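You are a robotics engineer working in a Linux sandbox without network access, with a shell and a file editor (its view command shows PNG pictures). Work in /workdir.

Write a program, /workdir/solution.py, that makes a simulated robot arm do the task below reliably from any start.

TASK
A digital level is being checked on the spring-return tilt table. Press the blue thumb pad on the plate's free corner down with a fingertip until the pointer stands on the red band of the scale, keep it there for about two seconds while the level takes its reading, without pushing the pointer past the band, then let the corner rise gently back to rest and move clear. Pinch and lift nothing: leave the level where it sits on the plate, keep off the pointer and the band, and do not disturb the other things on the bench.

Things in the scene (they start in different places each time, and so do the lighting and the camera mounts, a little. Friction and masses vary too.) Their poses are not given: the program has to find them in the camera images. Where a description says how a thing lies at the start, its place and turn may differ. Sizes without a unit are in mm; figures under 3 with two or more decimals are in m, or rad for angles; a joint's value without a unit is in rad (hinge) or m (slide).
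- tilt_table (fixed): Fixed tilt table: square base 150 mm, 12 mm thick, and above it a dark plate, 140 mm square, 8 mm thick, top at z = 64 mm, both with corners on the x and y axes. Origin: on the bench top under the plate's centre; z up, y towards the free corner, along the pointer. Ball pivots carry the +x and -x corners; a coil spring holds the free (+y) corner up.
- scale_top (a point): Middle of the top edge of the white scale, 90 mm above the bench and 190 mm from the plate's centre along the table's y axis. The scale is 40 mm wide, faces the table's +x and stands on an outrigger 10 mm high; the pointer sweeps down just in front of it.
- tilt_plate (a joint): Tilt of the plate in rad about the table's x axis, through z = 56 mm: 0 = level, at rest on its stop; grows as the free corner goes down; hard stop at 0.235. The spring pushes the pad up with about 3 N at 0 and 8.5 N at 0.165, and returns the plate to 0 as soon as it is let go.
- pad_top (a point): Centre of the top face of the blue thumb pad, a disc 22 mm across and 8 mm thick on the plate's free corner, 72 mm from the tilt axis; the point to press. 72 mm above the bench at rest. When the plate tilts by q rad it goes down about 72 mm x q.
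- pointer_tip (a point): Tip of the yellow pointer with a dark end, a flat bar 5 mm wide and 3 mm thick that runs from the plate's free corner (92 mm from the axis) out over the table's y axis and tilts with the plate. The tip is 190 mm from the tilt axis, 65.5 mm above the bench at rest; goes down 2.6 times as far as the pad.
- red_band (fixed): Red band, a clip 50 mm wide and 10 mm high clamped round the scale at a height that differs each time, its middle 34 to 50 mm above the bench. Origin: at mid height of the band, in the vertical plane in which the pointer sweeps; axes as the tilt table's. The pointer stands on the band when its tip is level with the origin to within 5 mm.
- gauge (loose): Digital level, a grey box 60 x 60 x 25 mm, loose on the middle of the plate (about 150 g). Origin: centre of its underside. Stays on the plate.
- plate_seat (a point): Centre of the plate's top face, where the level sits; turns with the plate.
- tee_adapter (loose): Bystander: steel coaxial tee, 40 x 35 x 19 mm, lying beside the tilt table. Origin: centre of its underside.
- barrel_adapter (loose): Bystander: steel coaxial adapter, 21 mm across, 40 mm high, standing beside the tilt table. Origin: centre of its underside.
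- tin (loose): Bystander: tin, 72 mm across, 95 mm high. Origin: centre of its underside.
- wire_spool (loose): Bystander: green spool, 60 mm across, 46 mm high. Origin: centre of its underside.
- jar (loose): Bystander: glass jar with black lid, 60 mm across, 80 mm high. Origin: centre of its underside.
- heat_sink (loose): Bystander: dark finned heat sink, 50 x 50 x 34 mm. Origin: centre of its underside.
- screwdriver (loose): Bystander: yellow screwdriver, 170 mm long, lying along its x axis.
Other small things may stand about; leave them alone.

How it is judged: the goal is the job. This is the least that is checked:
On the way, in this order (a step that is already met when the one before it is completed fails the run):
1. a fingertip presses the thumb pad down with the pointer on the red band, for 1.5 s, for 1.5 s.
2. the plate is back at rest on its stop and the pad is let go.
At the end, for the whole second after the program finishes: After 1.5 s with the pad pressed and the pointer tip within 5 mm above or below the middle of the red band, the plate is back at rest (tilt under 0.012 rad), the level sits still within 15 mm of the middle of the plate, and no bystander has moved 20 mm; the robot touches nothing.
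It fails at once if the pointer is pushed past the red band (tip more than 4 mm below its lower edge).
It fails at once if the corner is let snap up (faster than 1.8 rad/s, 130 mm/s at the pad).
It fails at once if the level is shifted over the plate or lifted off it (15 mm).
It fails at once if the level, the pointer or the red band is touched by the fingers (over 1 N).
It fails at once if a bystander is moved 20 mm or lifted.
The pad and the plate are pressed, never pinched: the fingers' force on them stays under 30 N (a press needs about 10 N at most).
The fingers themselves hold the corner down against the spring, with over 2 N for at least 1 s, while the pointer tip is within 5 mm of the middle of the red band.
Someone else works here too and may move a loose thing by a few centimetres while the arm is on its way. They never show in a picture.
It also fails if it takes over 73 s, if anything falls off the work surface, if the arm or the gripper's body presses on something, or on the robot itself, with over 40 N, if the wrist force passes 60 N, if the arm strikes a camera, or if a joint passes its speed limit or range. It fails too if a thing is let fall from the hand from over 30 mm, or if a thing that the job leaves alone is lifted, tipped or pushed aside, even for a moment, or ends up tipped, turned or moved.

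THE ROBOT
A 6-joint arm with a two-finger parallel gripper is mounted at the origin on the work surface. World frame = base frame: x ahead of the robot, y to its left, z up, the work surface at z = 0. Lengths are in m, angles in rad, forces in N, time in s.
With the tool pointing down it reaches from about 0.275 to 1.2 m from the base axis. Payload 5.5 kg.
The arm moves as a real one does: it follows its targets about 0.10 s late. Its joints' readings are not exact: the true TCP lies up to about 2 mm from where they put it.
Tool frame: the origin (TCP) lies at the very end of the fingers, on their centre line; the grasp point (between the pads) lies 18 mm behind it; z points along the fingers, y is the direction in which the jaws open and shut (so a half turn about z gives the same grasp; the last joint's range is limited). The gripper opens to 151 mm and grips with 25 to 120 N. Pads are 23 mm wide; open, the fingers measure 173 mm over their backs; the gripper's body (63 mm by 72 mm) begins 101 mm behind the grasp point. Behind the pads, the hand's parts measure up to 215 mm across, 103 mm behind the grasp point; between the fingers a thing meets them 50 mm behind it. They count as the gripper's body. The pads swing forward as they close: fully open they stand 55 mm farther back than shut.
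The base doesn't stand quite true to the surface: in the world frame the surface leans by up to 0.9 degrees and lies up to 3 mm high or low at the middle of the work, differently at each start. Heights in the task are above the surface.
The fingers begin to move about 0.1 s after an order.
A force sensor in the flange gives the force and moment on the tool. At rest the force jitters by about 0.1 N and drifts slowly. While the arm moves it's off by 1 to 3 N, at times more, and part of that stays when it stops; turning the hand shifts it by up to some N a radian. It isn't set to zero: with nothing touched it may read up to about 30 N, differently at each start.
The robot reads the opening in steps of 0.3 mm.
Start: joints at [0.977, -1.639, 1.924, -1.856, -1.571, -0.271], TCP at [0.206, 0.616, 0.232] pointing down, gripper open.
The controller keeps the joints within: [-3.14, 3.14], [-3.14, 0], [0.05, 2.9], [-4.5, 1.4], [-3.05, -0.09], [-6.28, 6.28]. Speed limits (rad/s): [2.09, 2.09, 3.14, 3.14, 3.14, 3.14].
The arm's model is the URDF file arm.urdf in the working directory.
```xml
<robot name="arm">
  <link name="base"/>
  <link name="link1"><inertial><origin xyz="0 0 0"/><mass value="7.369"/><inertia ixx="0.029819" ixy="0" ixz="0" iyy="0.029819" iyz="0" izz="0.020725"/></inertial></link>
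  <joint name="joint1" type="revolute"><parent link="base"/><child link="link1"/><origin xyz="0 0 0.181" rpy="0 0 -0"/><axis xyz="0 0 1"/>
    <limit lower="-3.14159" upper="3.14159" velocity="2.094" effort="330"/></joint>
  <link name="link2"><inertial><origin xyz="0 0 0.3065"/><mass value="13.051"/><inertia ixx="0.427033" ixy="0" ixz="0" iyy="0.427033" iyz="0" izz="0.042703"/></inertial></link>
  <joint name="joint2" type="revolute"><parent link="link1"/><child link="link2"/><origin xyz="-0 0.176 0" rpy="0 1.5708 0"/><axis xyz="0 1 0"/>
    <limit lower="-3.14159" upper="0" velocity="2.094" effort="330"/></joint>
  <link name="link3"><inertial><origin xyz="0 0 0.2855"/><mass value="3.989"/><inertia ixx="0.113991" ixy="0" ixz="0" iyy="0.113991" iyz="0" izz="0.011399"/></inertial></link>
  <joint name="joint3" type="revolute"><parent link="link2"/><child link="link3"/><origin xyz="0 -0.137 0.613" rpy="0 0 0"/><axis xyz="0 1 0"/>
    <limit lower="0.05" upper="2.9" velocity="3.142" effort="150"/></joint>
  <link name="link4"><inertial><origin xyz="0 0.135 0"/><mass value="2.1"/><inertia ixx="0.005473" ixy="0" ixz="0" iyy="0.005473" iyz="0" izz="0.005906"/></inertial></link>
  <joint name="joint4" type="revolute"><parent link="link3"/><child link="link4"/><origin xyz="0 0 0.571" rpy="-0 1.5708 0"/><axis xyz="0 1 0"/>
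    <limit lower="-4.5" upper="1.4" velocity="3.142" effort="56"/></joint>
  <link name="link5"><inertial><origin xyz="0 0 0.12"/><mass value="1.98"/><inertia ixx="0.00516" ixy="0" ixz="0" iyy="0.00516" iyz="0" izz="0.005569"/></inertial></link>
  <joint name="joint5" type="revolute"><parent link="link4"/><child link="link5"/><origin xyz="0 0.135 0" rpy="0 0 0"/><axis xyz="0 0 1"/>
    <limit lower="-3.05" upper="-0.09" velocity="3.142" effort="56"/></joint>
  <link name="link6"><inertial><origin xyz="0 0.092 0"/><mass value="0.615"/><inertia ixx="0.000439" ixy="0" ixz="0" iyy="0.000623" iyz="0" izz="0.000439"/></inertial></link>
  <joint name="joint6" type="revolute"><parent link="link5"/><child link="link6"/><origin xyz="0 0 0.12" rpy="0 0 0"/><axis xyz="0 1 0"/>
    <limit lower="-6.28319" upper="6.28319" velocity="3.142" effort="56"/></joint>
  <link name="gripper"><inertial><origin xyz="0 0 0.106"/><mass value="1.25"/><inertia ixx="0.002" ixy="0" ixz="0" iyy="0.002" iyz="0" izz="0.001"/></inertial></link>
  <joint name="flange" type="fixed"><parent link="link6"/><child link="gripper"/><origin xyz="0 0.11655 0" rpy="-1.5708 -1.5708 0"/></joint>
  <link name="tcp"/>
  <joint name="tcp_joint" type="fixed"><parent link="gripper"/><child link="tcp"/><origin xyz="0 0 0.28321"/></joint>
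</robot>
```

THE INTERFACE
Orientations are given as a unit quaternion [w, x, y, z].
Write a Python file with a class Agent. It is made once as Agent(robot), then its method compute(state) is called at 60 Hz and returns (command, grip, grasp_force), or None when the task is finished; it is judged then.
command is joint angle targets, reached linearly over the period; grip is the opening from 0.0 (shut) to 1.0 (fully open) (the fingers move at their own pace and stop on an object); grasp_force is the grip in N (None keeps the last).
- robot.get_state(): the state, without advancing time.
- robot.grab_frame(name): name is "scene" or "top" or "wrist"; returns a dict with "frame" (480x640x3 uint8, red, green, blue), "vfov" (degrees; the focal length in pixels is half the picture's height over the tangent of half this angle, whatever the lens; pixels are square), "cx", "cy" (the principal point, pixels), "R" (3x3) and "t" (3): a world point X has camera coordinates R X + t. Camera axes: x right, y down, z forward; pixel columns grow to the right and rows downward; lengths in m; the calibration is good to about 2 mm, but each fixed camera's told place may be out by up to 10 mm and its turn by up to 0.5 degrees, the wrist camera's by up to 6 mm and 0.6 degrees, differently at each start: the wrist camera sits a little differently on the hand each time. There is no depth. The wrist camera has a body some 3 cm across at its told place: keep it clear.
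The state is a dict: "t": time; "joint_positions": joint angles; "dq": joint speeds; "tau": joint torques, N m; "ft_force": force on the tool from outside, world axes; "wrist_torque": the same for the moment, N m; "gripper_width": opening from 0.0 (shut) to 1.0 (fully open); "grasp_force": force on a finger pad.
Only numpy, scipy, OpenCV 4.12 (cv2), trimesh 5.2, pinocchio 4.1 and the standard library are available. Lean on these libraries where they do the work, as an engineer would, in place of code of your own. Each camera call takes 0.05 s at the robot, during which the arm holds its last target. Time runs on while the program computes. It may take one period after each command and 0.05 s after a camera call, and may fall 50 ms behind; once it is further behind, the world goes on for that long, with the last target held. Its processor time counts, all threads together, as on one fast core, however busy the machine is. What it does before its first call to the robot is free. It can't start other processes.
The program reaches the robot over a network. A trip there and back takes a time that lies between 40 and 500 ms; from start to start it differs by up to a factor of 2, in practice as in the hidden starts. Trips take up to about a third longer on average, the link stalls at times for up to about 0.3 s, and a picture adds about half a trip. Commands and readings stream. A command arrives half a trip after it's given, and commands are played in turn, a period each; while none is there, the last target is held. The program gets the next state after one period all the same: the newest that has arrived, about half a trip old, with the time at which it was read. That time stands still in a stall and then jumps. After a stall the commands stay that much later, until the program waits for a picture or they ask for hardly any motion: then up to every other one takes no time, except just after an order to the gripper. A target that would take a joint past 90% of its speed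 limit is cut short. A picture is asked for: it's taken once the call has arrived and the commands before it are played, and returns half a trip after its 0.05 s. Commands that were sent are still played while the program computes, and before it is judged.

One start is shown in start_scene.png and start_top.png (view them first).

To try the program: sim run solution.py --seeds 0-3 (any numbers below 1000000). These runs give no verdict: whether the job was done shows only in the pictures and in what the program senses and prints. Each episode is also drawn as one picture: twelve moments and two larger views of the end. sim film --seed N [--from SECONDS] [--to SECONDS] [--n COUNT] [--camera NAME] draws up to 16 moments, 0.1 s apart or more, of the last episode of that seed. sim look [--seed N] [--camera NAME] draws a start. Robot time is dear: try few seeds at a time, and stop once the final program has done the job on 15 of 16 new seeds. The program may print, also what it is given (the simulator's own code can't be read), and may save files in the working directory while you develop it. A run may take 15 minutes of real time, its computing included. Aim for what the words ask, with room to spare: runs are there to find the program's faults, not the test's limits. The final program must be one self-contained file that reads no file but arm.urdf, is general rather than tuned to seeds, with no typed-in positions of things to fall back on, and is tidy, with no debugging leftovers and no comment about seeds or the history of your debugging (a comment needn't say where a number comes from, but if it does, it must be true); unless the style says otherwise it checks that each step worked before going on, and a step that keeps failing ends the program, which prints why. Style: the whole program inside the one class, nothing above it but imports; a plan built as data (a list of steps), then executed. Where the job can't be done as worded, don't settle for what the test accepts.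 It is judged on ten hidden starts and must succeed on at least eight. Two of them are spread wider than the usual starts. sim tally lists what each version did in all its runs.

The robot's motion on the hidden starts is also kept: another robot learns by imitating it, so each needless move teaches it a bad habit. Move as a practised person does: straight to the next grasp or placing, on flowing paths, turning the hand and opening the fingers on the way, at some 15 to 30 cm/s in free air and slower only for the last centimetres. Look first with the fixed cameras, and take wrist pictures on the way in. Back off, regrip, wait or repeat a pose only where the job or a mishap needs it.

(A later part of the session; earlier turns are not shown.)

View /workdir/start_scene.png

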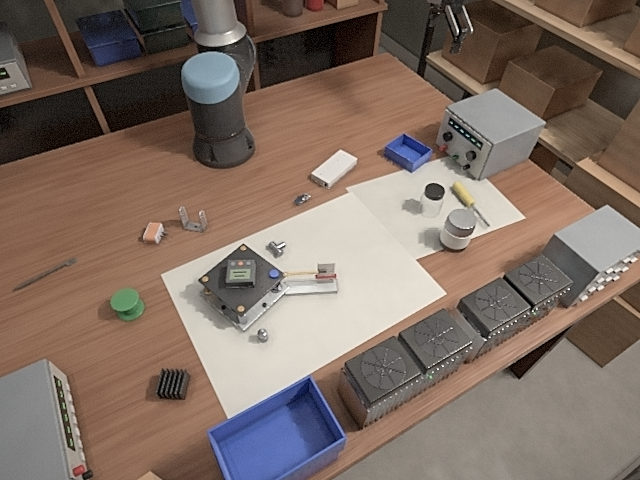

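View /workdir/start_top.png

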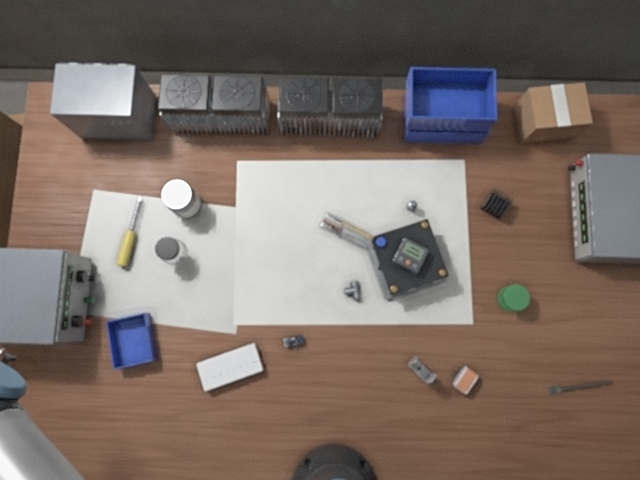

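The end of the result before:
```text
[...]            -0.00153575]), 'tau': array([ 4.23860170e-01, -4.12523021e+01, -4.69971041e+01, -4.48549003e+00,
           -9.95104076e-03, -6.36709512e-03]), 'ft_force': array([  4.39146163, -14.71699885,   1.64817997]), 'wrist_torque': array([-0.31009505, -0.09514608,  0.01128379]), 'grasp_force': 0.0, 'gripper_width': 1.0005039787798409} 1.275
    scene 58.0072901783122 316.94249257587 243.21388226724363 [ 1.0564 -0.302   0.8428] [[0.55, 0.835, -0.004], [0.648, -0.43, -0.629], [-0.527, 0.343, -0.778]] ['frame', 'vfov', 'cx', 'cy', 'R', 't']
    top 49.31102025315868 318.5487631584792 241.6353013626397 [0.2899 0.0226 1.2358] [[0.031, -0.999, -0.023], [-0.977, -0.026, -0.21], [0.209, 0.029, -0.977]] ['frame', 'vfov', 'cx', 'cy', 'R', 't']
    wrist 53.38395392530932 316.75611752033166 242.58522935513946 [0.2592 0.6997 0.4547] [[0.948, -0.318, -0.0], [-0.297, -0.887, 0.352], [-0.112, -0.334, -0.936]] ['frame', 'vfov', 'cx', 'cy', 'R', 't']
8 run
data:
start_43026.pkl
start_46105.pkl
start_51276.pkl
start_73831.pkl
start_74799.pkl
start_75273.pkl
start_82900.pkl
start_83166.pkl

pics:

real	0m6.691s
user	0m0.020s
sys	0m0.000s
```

```bash
cd /workdir; cat > view.py <<'E'
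import pickle,glob,cv2,numpy as np
D=[pickle.load(open(f,'rb')) for f in sorted(glob.glob('data/start*'))][:8]
for n in('scene','top'):
    ims=[d[n]['frame'][:,:,::-1] for d in D]+[D[0]['wrist']['frame'][:,:,::-1]]
    cv2.imwrite(f'pics/all_{n}.png',np.vstack([np.hstack(ims[i:i+3]) for i in(0,3,6)]))
E
python3 view.py
```

View /workdir/pics/all_scene.png

View /workdir/pics/all_top.png

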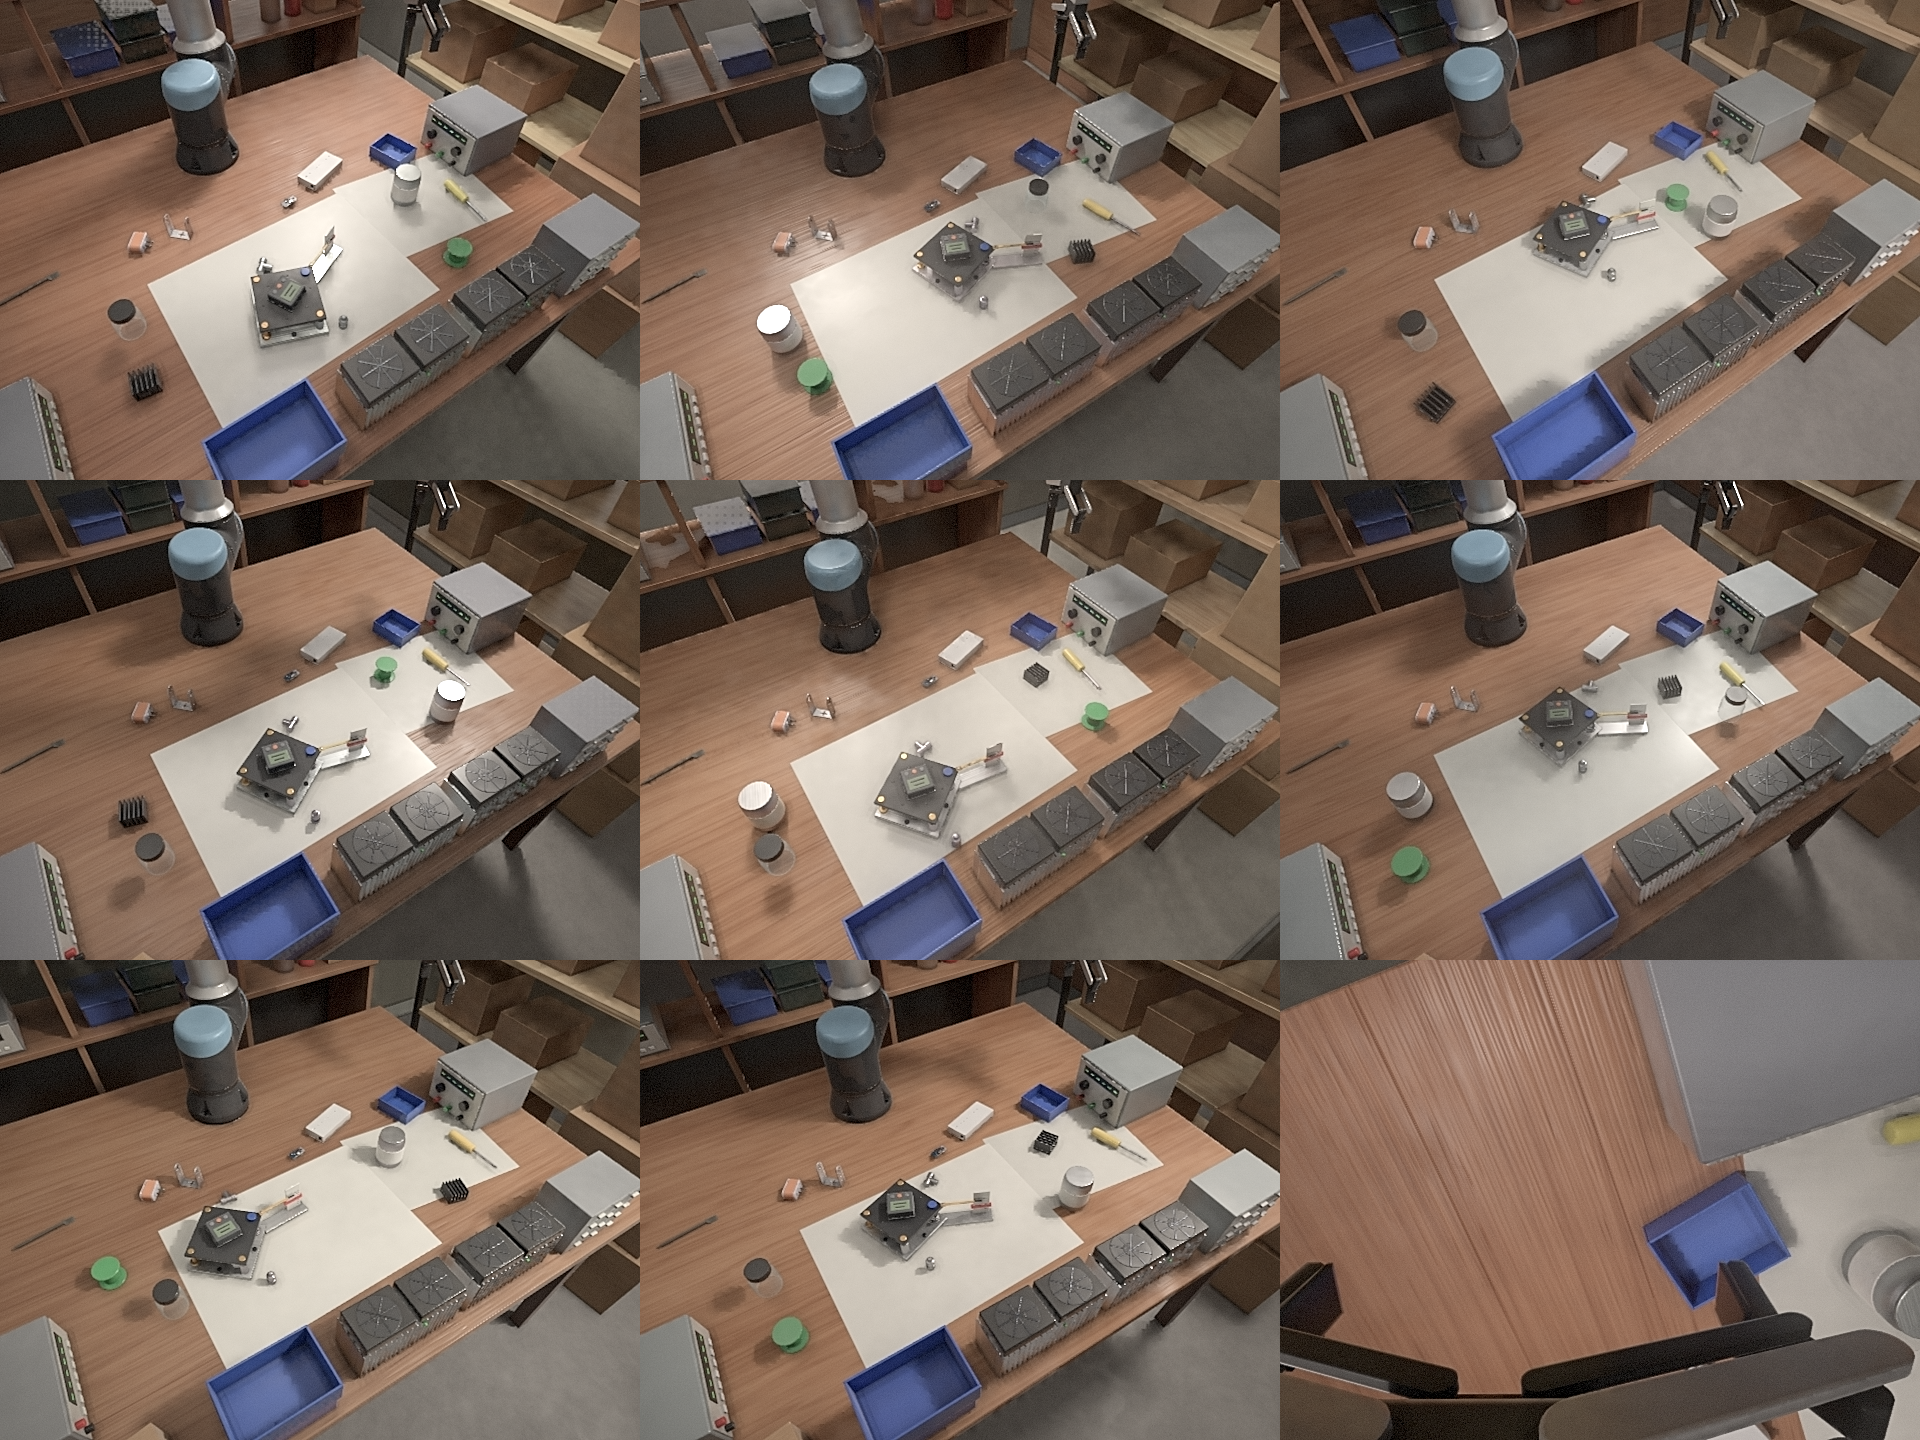

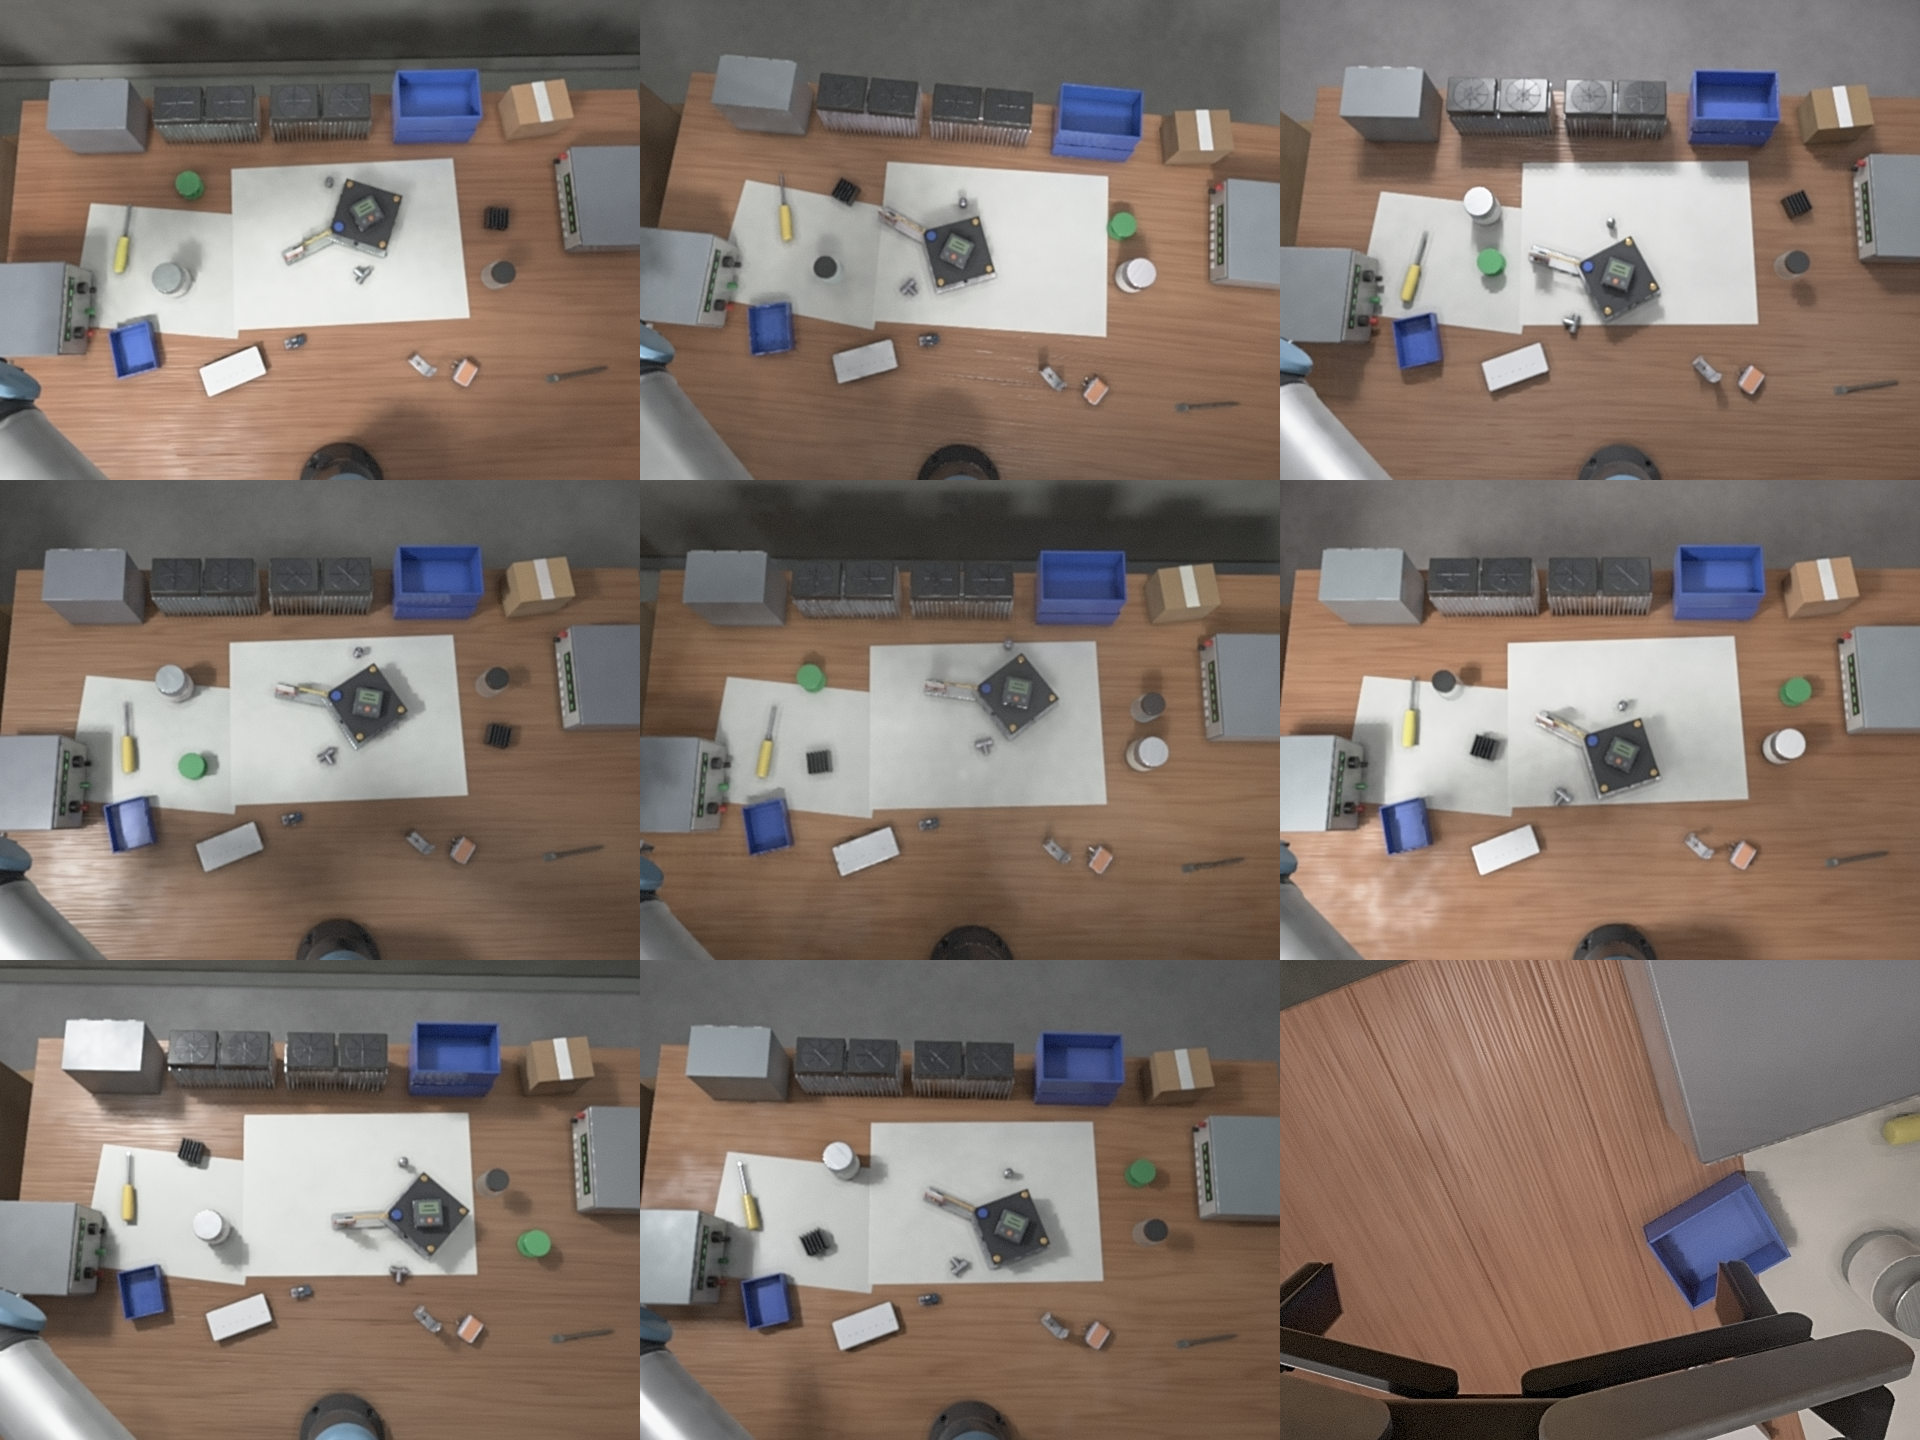

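```bash
cd /workdir; cat > view2.py <<'E'
import pickle,glob,cv2,numpy as np, pinocchio as pin
D=[pickle.load(open(f,'rb')) for f in sorted(glob.glob('data/start*'))][:8]
cs={'scene':[(300,285),(340,260),(320,235),(300,285)],'top':[(340,220),(300,245),(315,275),(340,225)]}
rows=[]
for n in cs:
    rows.append(np.vstack([cv2.resize(d[n]['frame'][y-45:y+45,x-80:x+80,::-1],None,fx=6,fy=6,interpolation=cv2.INTER_CUBIC) for d,(x,y) in zip(D,cs[n][:3])]))
cv2.imwrite('pics/z.png',np.hstack(rows))
m=pin.buildModelFromUrdf('arm.urdf');da=m.createData();d=D[0]
pin.framesForwardKinematics(m,da,d['state']['joint_positions']);T=da.oMf[m.getFrameId('tcp')];print(T)
C=pin.SE3(np.array(d['wrist']['R']),np.array(d['wrist']['t'])).inverse();print(T.inverse()*C)
E
python3 view2.py
```

View /workdir/pics/z.png

```text
  R =
    0.317219     0.948352  2.18865e-06
    0.948352    -0.317219 -4.12791e-06
-3.22042e-06  3.38507e-06           -1
  p = 0.206205 0.616443 0.232006

  R =
-0.000632528    -0.935849      -0.3524
           1  -0.00050576 -0.000451797
 0.000244584      -0.3524     0.935849
  p =  0.095793 0.0237947  -0.22266
```

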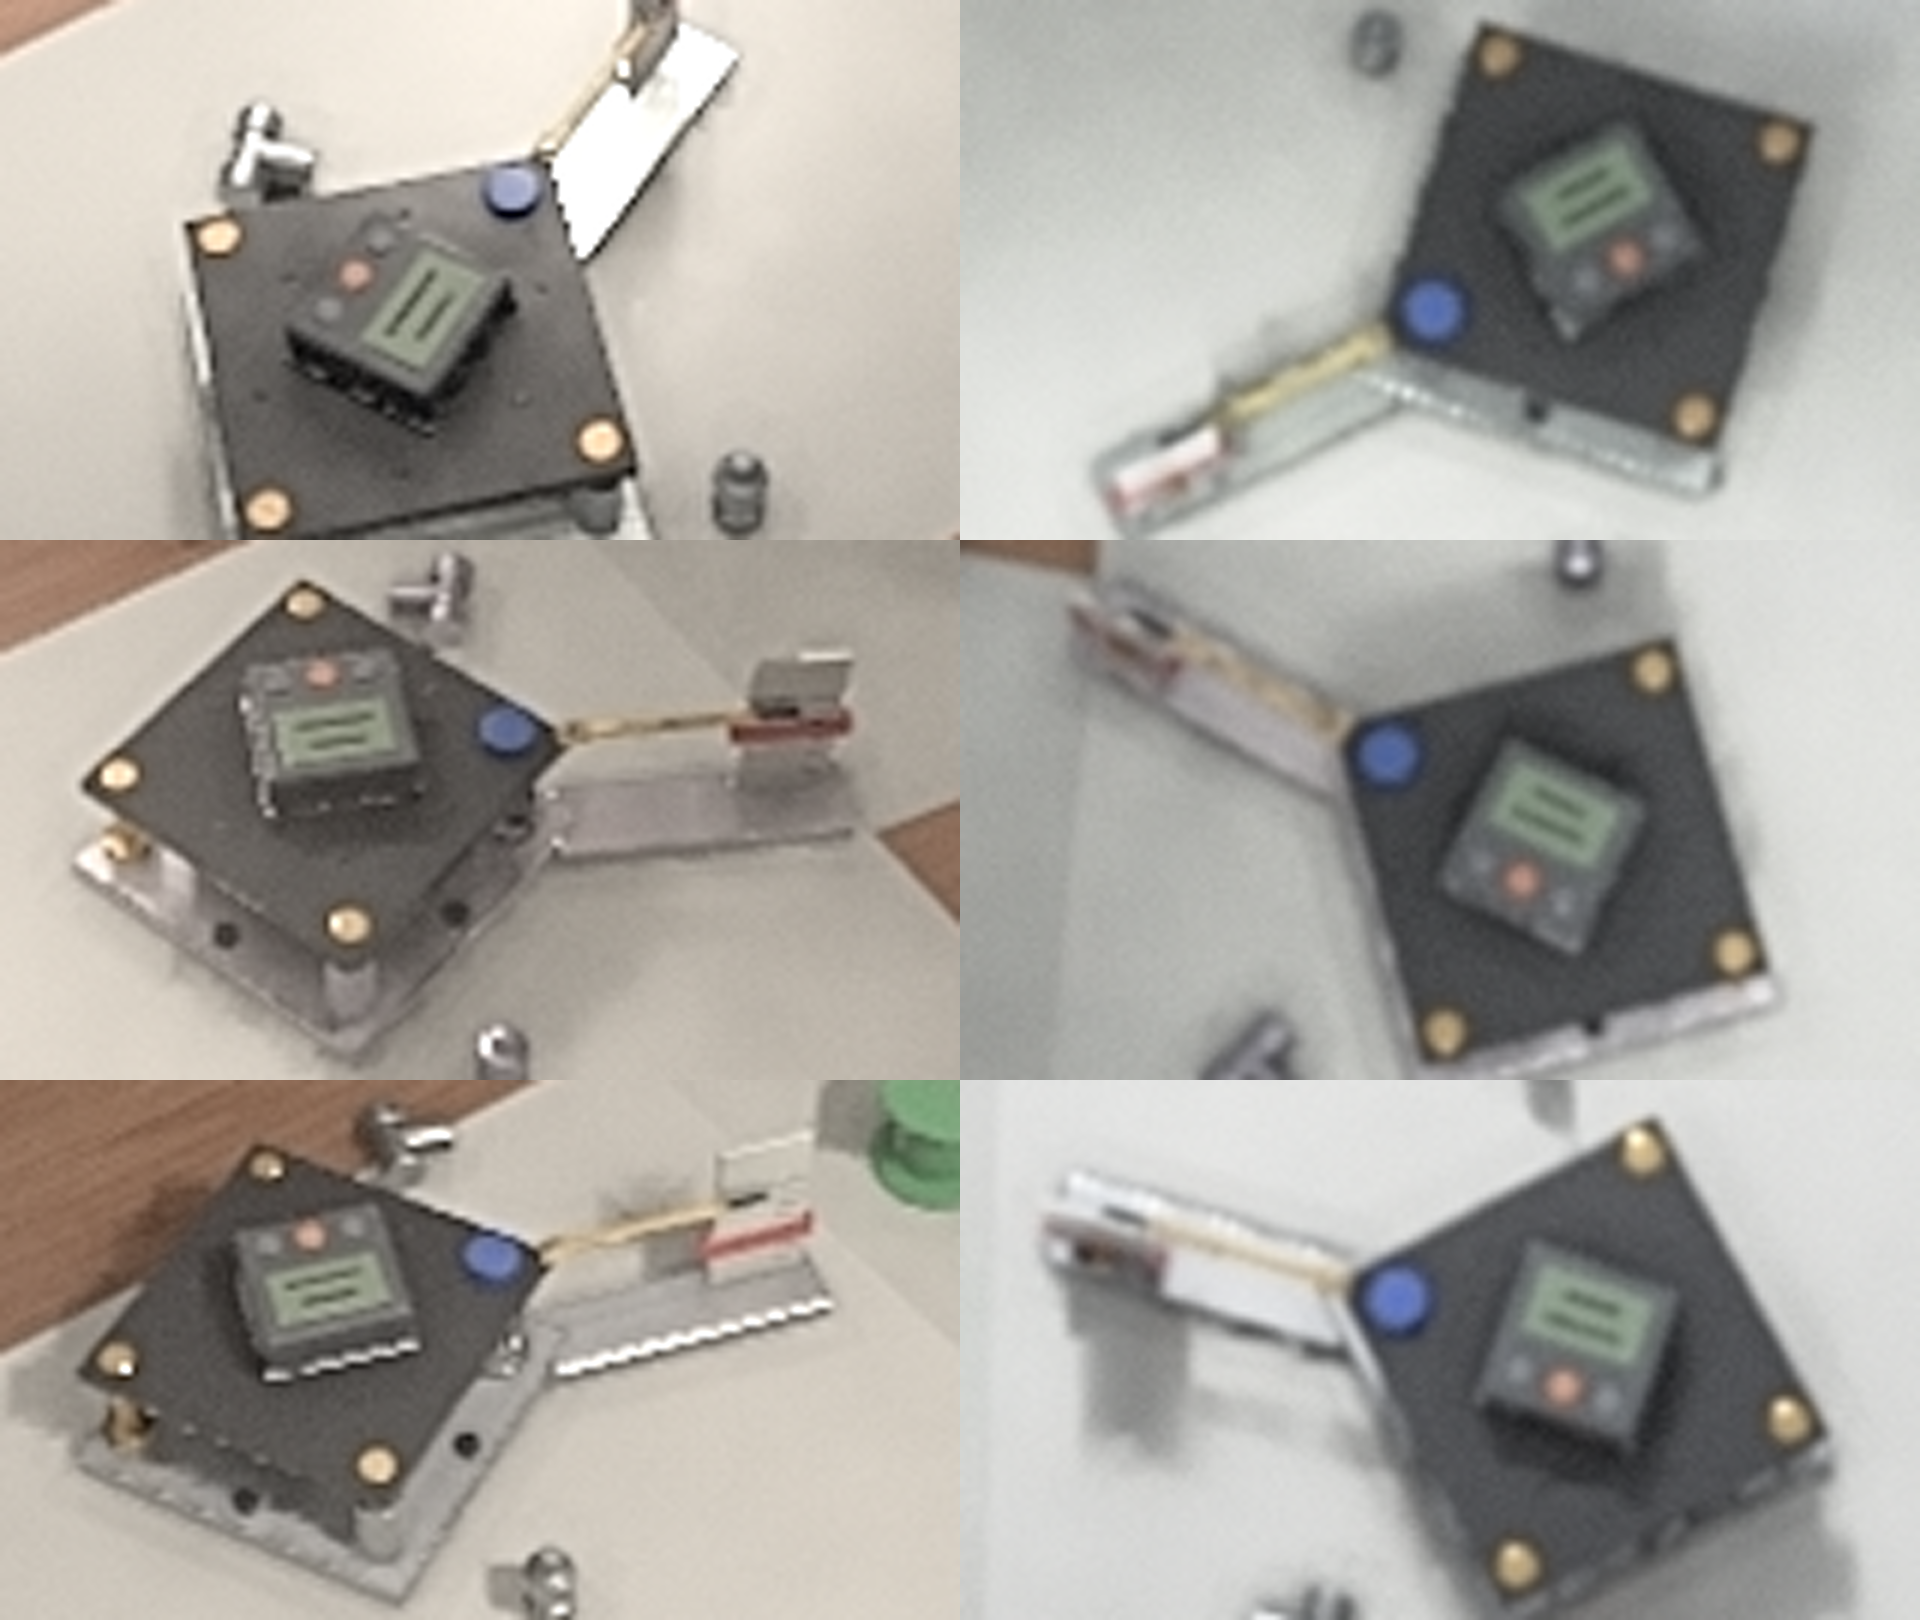

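```bash
cd /workdir; cat > survey.py <<'E'
import numpy as np, cv2, pickle, pinocchio as pin
from scipy.spatial.transform import Rotation as Rot
def back(c,uv,z):
    f=240/np.tan(np.radians(c['vfov'])/2);R=np.array(c['R']);o=-R.T@c['t']
    d=R.T@np.array([(uv[0]-c['cx'])/f,(uv[1]-c['cy'])/f,1]);return o+d*(z-o[2])/d[2]
def find(c):
    im=c['frame'].astype(np.float32);r,g,b=im.transpose(2,0,1)
    n,l,s,ce=cv2.connectedComponentsWithStats(((b-r)>35).astype(np.uint8))
    dark=cv2.morphologyEx((im.max(2)<105).astype(np.uint8),cv2.MORPH_OPEN,np.ones((3,3)))
    best=None
    for i in range(1,n):
        if 40<s[i,4]<140:
            p=back(c,ce[i],.072)
            n2,l2,s2,c2=cv2.connectedComponentsWithStats(((g-b)>25).astype(np.uint8))
            P=[back(c,c2[j],.066) for j in range(1,n2) if 10<s2[j,4]<70]
            P=[q for q in P if .1<np.linalg.norm(q-p)<.122]
            for a in P:
                for b_ in P:
                    if .15<np.linalg.norm(a-b_)<.19:
                        m=(a+b_)/2;d=p-m;return m*[1,1,0],np.arctan2(-d[0],d[1])
class Agent:
    def __init__(s, robot):
        s.r=robot;s.m=pin.buildModelFromUrdf('arm.urdf');s.d=s.m.createData();s.f=s.m.getFrameId('tcp');s.g=s.run();s.log=[]
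    def fk(s,q):
        pin.framesForwardKinematics(s.m,s.d,q);return s.d.oMf[s.f].copy()
    def ik(s,T):
        q=s.q.copy()
        for _ in range(3):
            e=pin.log6(s.fk(q).actInv(T)).vector
            q+=np.linalg.solve(pin.computeFrameJacobian(s.m,s.d,q,s.f),e)
        s.q=q;return q
    def move(s,p,R,T,w=20):
        A=s.fk(s.q);w3=pin.log3(A.rotation.T@R);n=int(T*60)
        for i in range(1,n+1):
            u=i/n;u=u*u*(3-2*u)
            yield s.ik(pin.SE3(A.rotation@pin.exp3(w3*u),A.translation+(p-A.translation)*u))
        for i in range(w): yield s.q
    def run(s):
        s.q=np.array(s.st['joint_positions'])
        d={n:s.r.grab_frame(n) for n in ('scene','top','wrist')};d['views']=[]
        o,yaw=find(d['top']);print(o,yaw);d['pose']=(o,yaw)
        Z=Rot.from_euler('z',yaw).as_matrix();D=np.diag([1.,-1,-1])
        for p,a,t,T in [((0,.15,.2),30,0,3.5),((0,.14,.14),0,35,1.6),((-.04,.12,.13),-20,30,1.2),((0,.10,.14),70,10,2),((0,.072,.14),20,0,1.5),((0,.072,.115),0,0,1),((0,.072,.09),0,0,1)]:
            yield from s.move(o+Z@p,Z@Rot.from_euler('ZY',[a,t],degrees=True).as_matrix()@D,T)
            d['views'].append(dict(s.r.grab_frame('wrist'),q=s.q.copy()))
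        d['scene2']=s.r.grab_frame('scene');d['log']=s.log
        pickle.dump(d,open('data/survey_%d.pkl'%(int(abs(d['top']['t'][0])*1e8)%100000),'wb'))
    def compute(s, st):
        s.st=st;q=next(s.g,None);s.log.append((st,q))
        return None if q is None else (q,0.,40)
E
python3 -c "
import survey,pickle,glob
for f in sorted(glob.glob('data/start*')): print(f,survey.find(pickle.load(open(f,'rb'))['top']))"
sim run survey.py --seeds 0-2
cat > v3.py <<'E'
import pickle,glob,cv2,numpy as np
for k,f in enumerate(sorted(glob.glob('data/survey*'))):
    d=pickle.load(open(f,'rb'))
    ims=[v['frame'][:,:,::-1] for v in d['views']+[d['scene2'],d['wrist']]]
    cv2.imwrite(f'pics/sv{k}.png',np.vstack([np.hstack(ims[i:i+3]) for i in(0,3,6)]))
E
python3 v3.py
```

View /workdir/pics/sv0.png

```text
data/start_43026.pkl None
data/start_46105.pkl (array([0.52048097, 0.05316059, 0.        ]), np.float64(-0.43032316473989507))
data/start_51276.pkl (array([0.46408204, 0.0111362 , 0.        ]), np.float64(-0.2597953812872668))
data/start_73831.pkl (array([ 0.57855529, -0.07398204,  0.        ]), np.float64(-0.22330871919414044))
data/start_74799.pkl None
data/start_75273.pkl (array([ 0.47040648, -0.01612335,  0.        ]), np.float64(-0.49373646988905284))
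data/start_82900.pkl (array([ 0.50451616, -0.19311165,  0.        ]), np.float64(0.08954203879558001))
data/start_83166.pkl None
seed 0: ran (19.39 s)
  peaks (forces smoothed over 0.04 s; joint_speed as a share of its limit): {'wrist_N': 1.1, 'joint_speed': 0.29}
  printed:
    [ 0.47040648 -0.01612335  0.        ] -0.49373646988905284
seed 1: stopped at 1.19 s: the program stopped with an error, or used up its computing time (1.19 s)
  peaks (forces smoothed over 0.04 s; joint_speed as a share of its limit): {'wrist_N': 0.04, 'joint_speed': 0.0}
  printed:
    Traceback (most recent call last):
      File "/workdir/survey.py", line 49, in compute
        s.st=st;q=next(s.g,None);s.log.append((st,q))
                  ~~~~^^^^^^^^^^
      File "/workdir/survey.py", line 41, in run
        o,yaw=find(d['top']);print(o,yaw);d['pose']=(o,yaw)
        ^^^^^
    TypeError: cannot unpack non-iterable NoneType object
seed 2: stopped at 1.10 s: the program stopped with an error, or used up its computing time (1.1 s)
  peaks (forces smoothed over 0.04 s; joint_speed as a share of its limit): {'wrist_N': 0.06, 'joint_speed': 0.0}
  printed:
    Traceback (most recent call last):
      File "/workdir/survey.py", line 49, in compute
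        s.st=st;q=next(s.g,None);s.log.append((st,q))
                  ~~~~^^^^^^^^^^
      File "/workdir/survey.py", line 41, in run
        o,yaw=find(d['top']);print(o,yaw);d['pose']=(o,yaw)
        ^^^^^
    TypeError: cannot unpack non-iterable NoneType object
seed 0 drawn, picture: /workdir/pics/film_11_0.png
3 run
```

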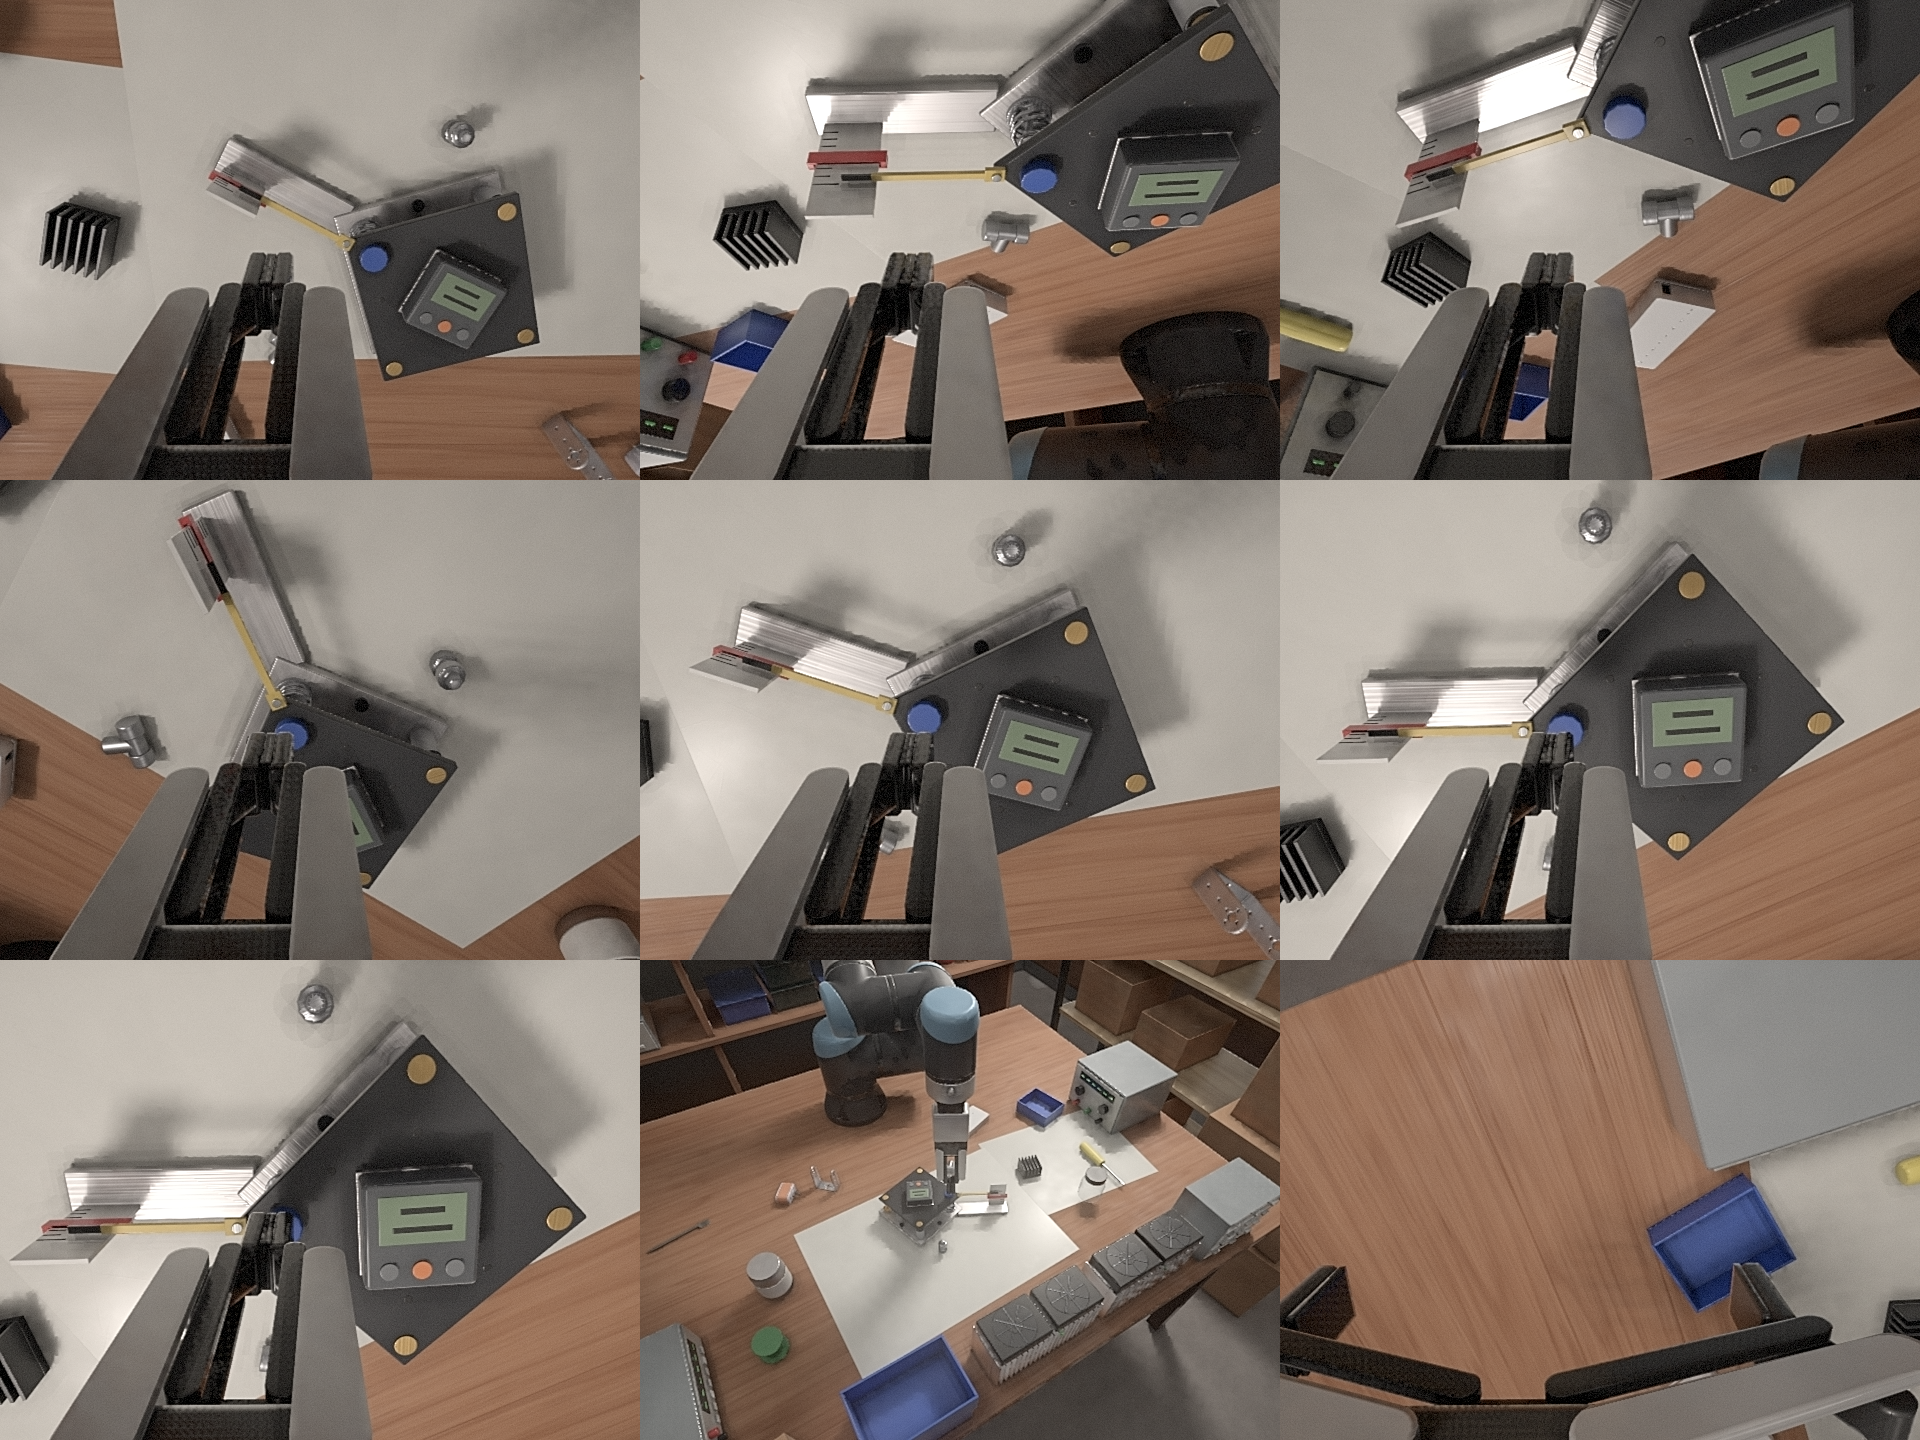

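```bash
cd /workdir; cat > v4.py <<'E'
import pickle,glob,cv2,numpy as np
d=pickle.load(open('data/survey_75273.pkl','rb'))
def crop(i,x,y,w=120,h=80,k=8):
    im=cv2.resize(d['views'][i]['frame'][y:y+h,x:x+w,::-1],None,fx=k,fy=k,interpolation=cv2.INTER_CUBIC)
    for a in range(0,w,10): cv2.putText(im,str(x+a),(a*k+4,22),0,.45,(0,160,0));cv2.line(im,(a*k+4,0),(a*k+4,10),(0,255,0))
    for a in range(10,h,10): cv2.putText(im,str(y+a),(12,a*k+8),0,.45,(0,160,0));cv2.line(im,(0,a*k+4),(10,a*k+4),(0,255,0))
    return im
cv2.imwrite('pics/z.png',np.vstack([np.hstack([crop(1,150,140),crop(2,110,130)]),np.hstack([crop(0,210,235),crop(6,5,235)]),np.hstack([crop(4,45,145),crop(3,140,25)])]))
E
python3 v4.py
```

View /workdir/pics/z.png

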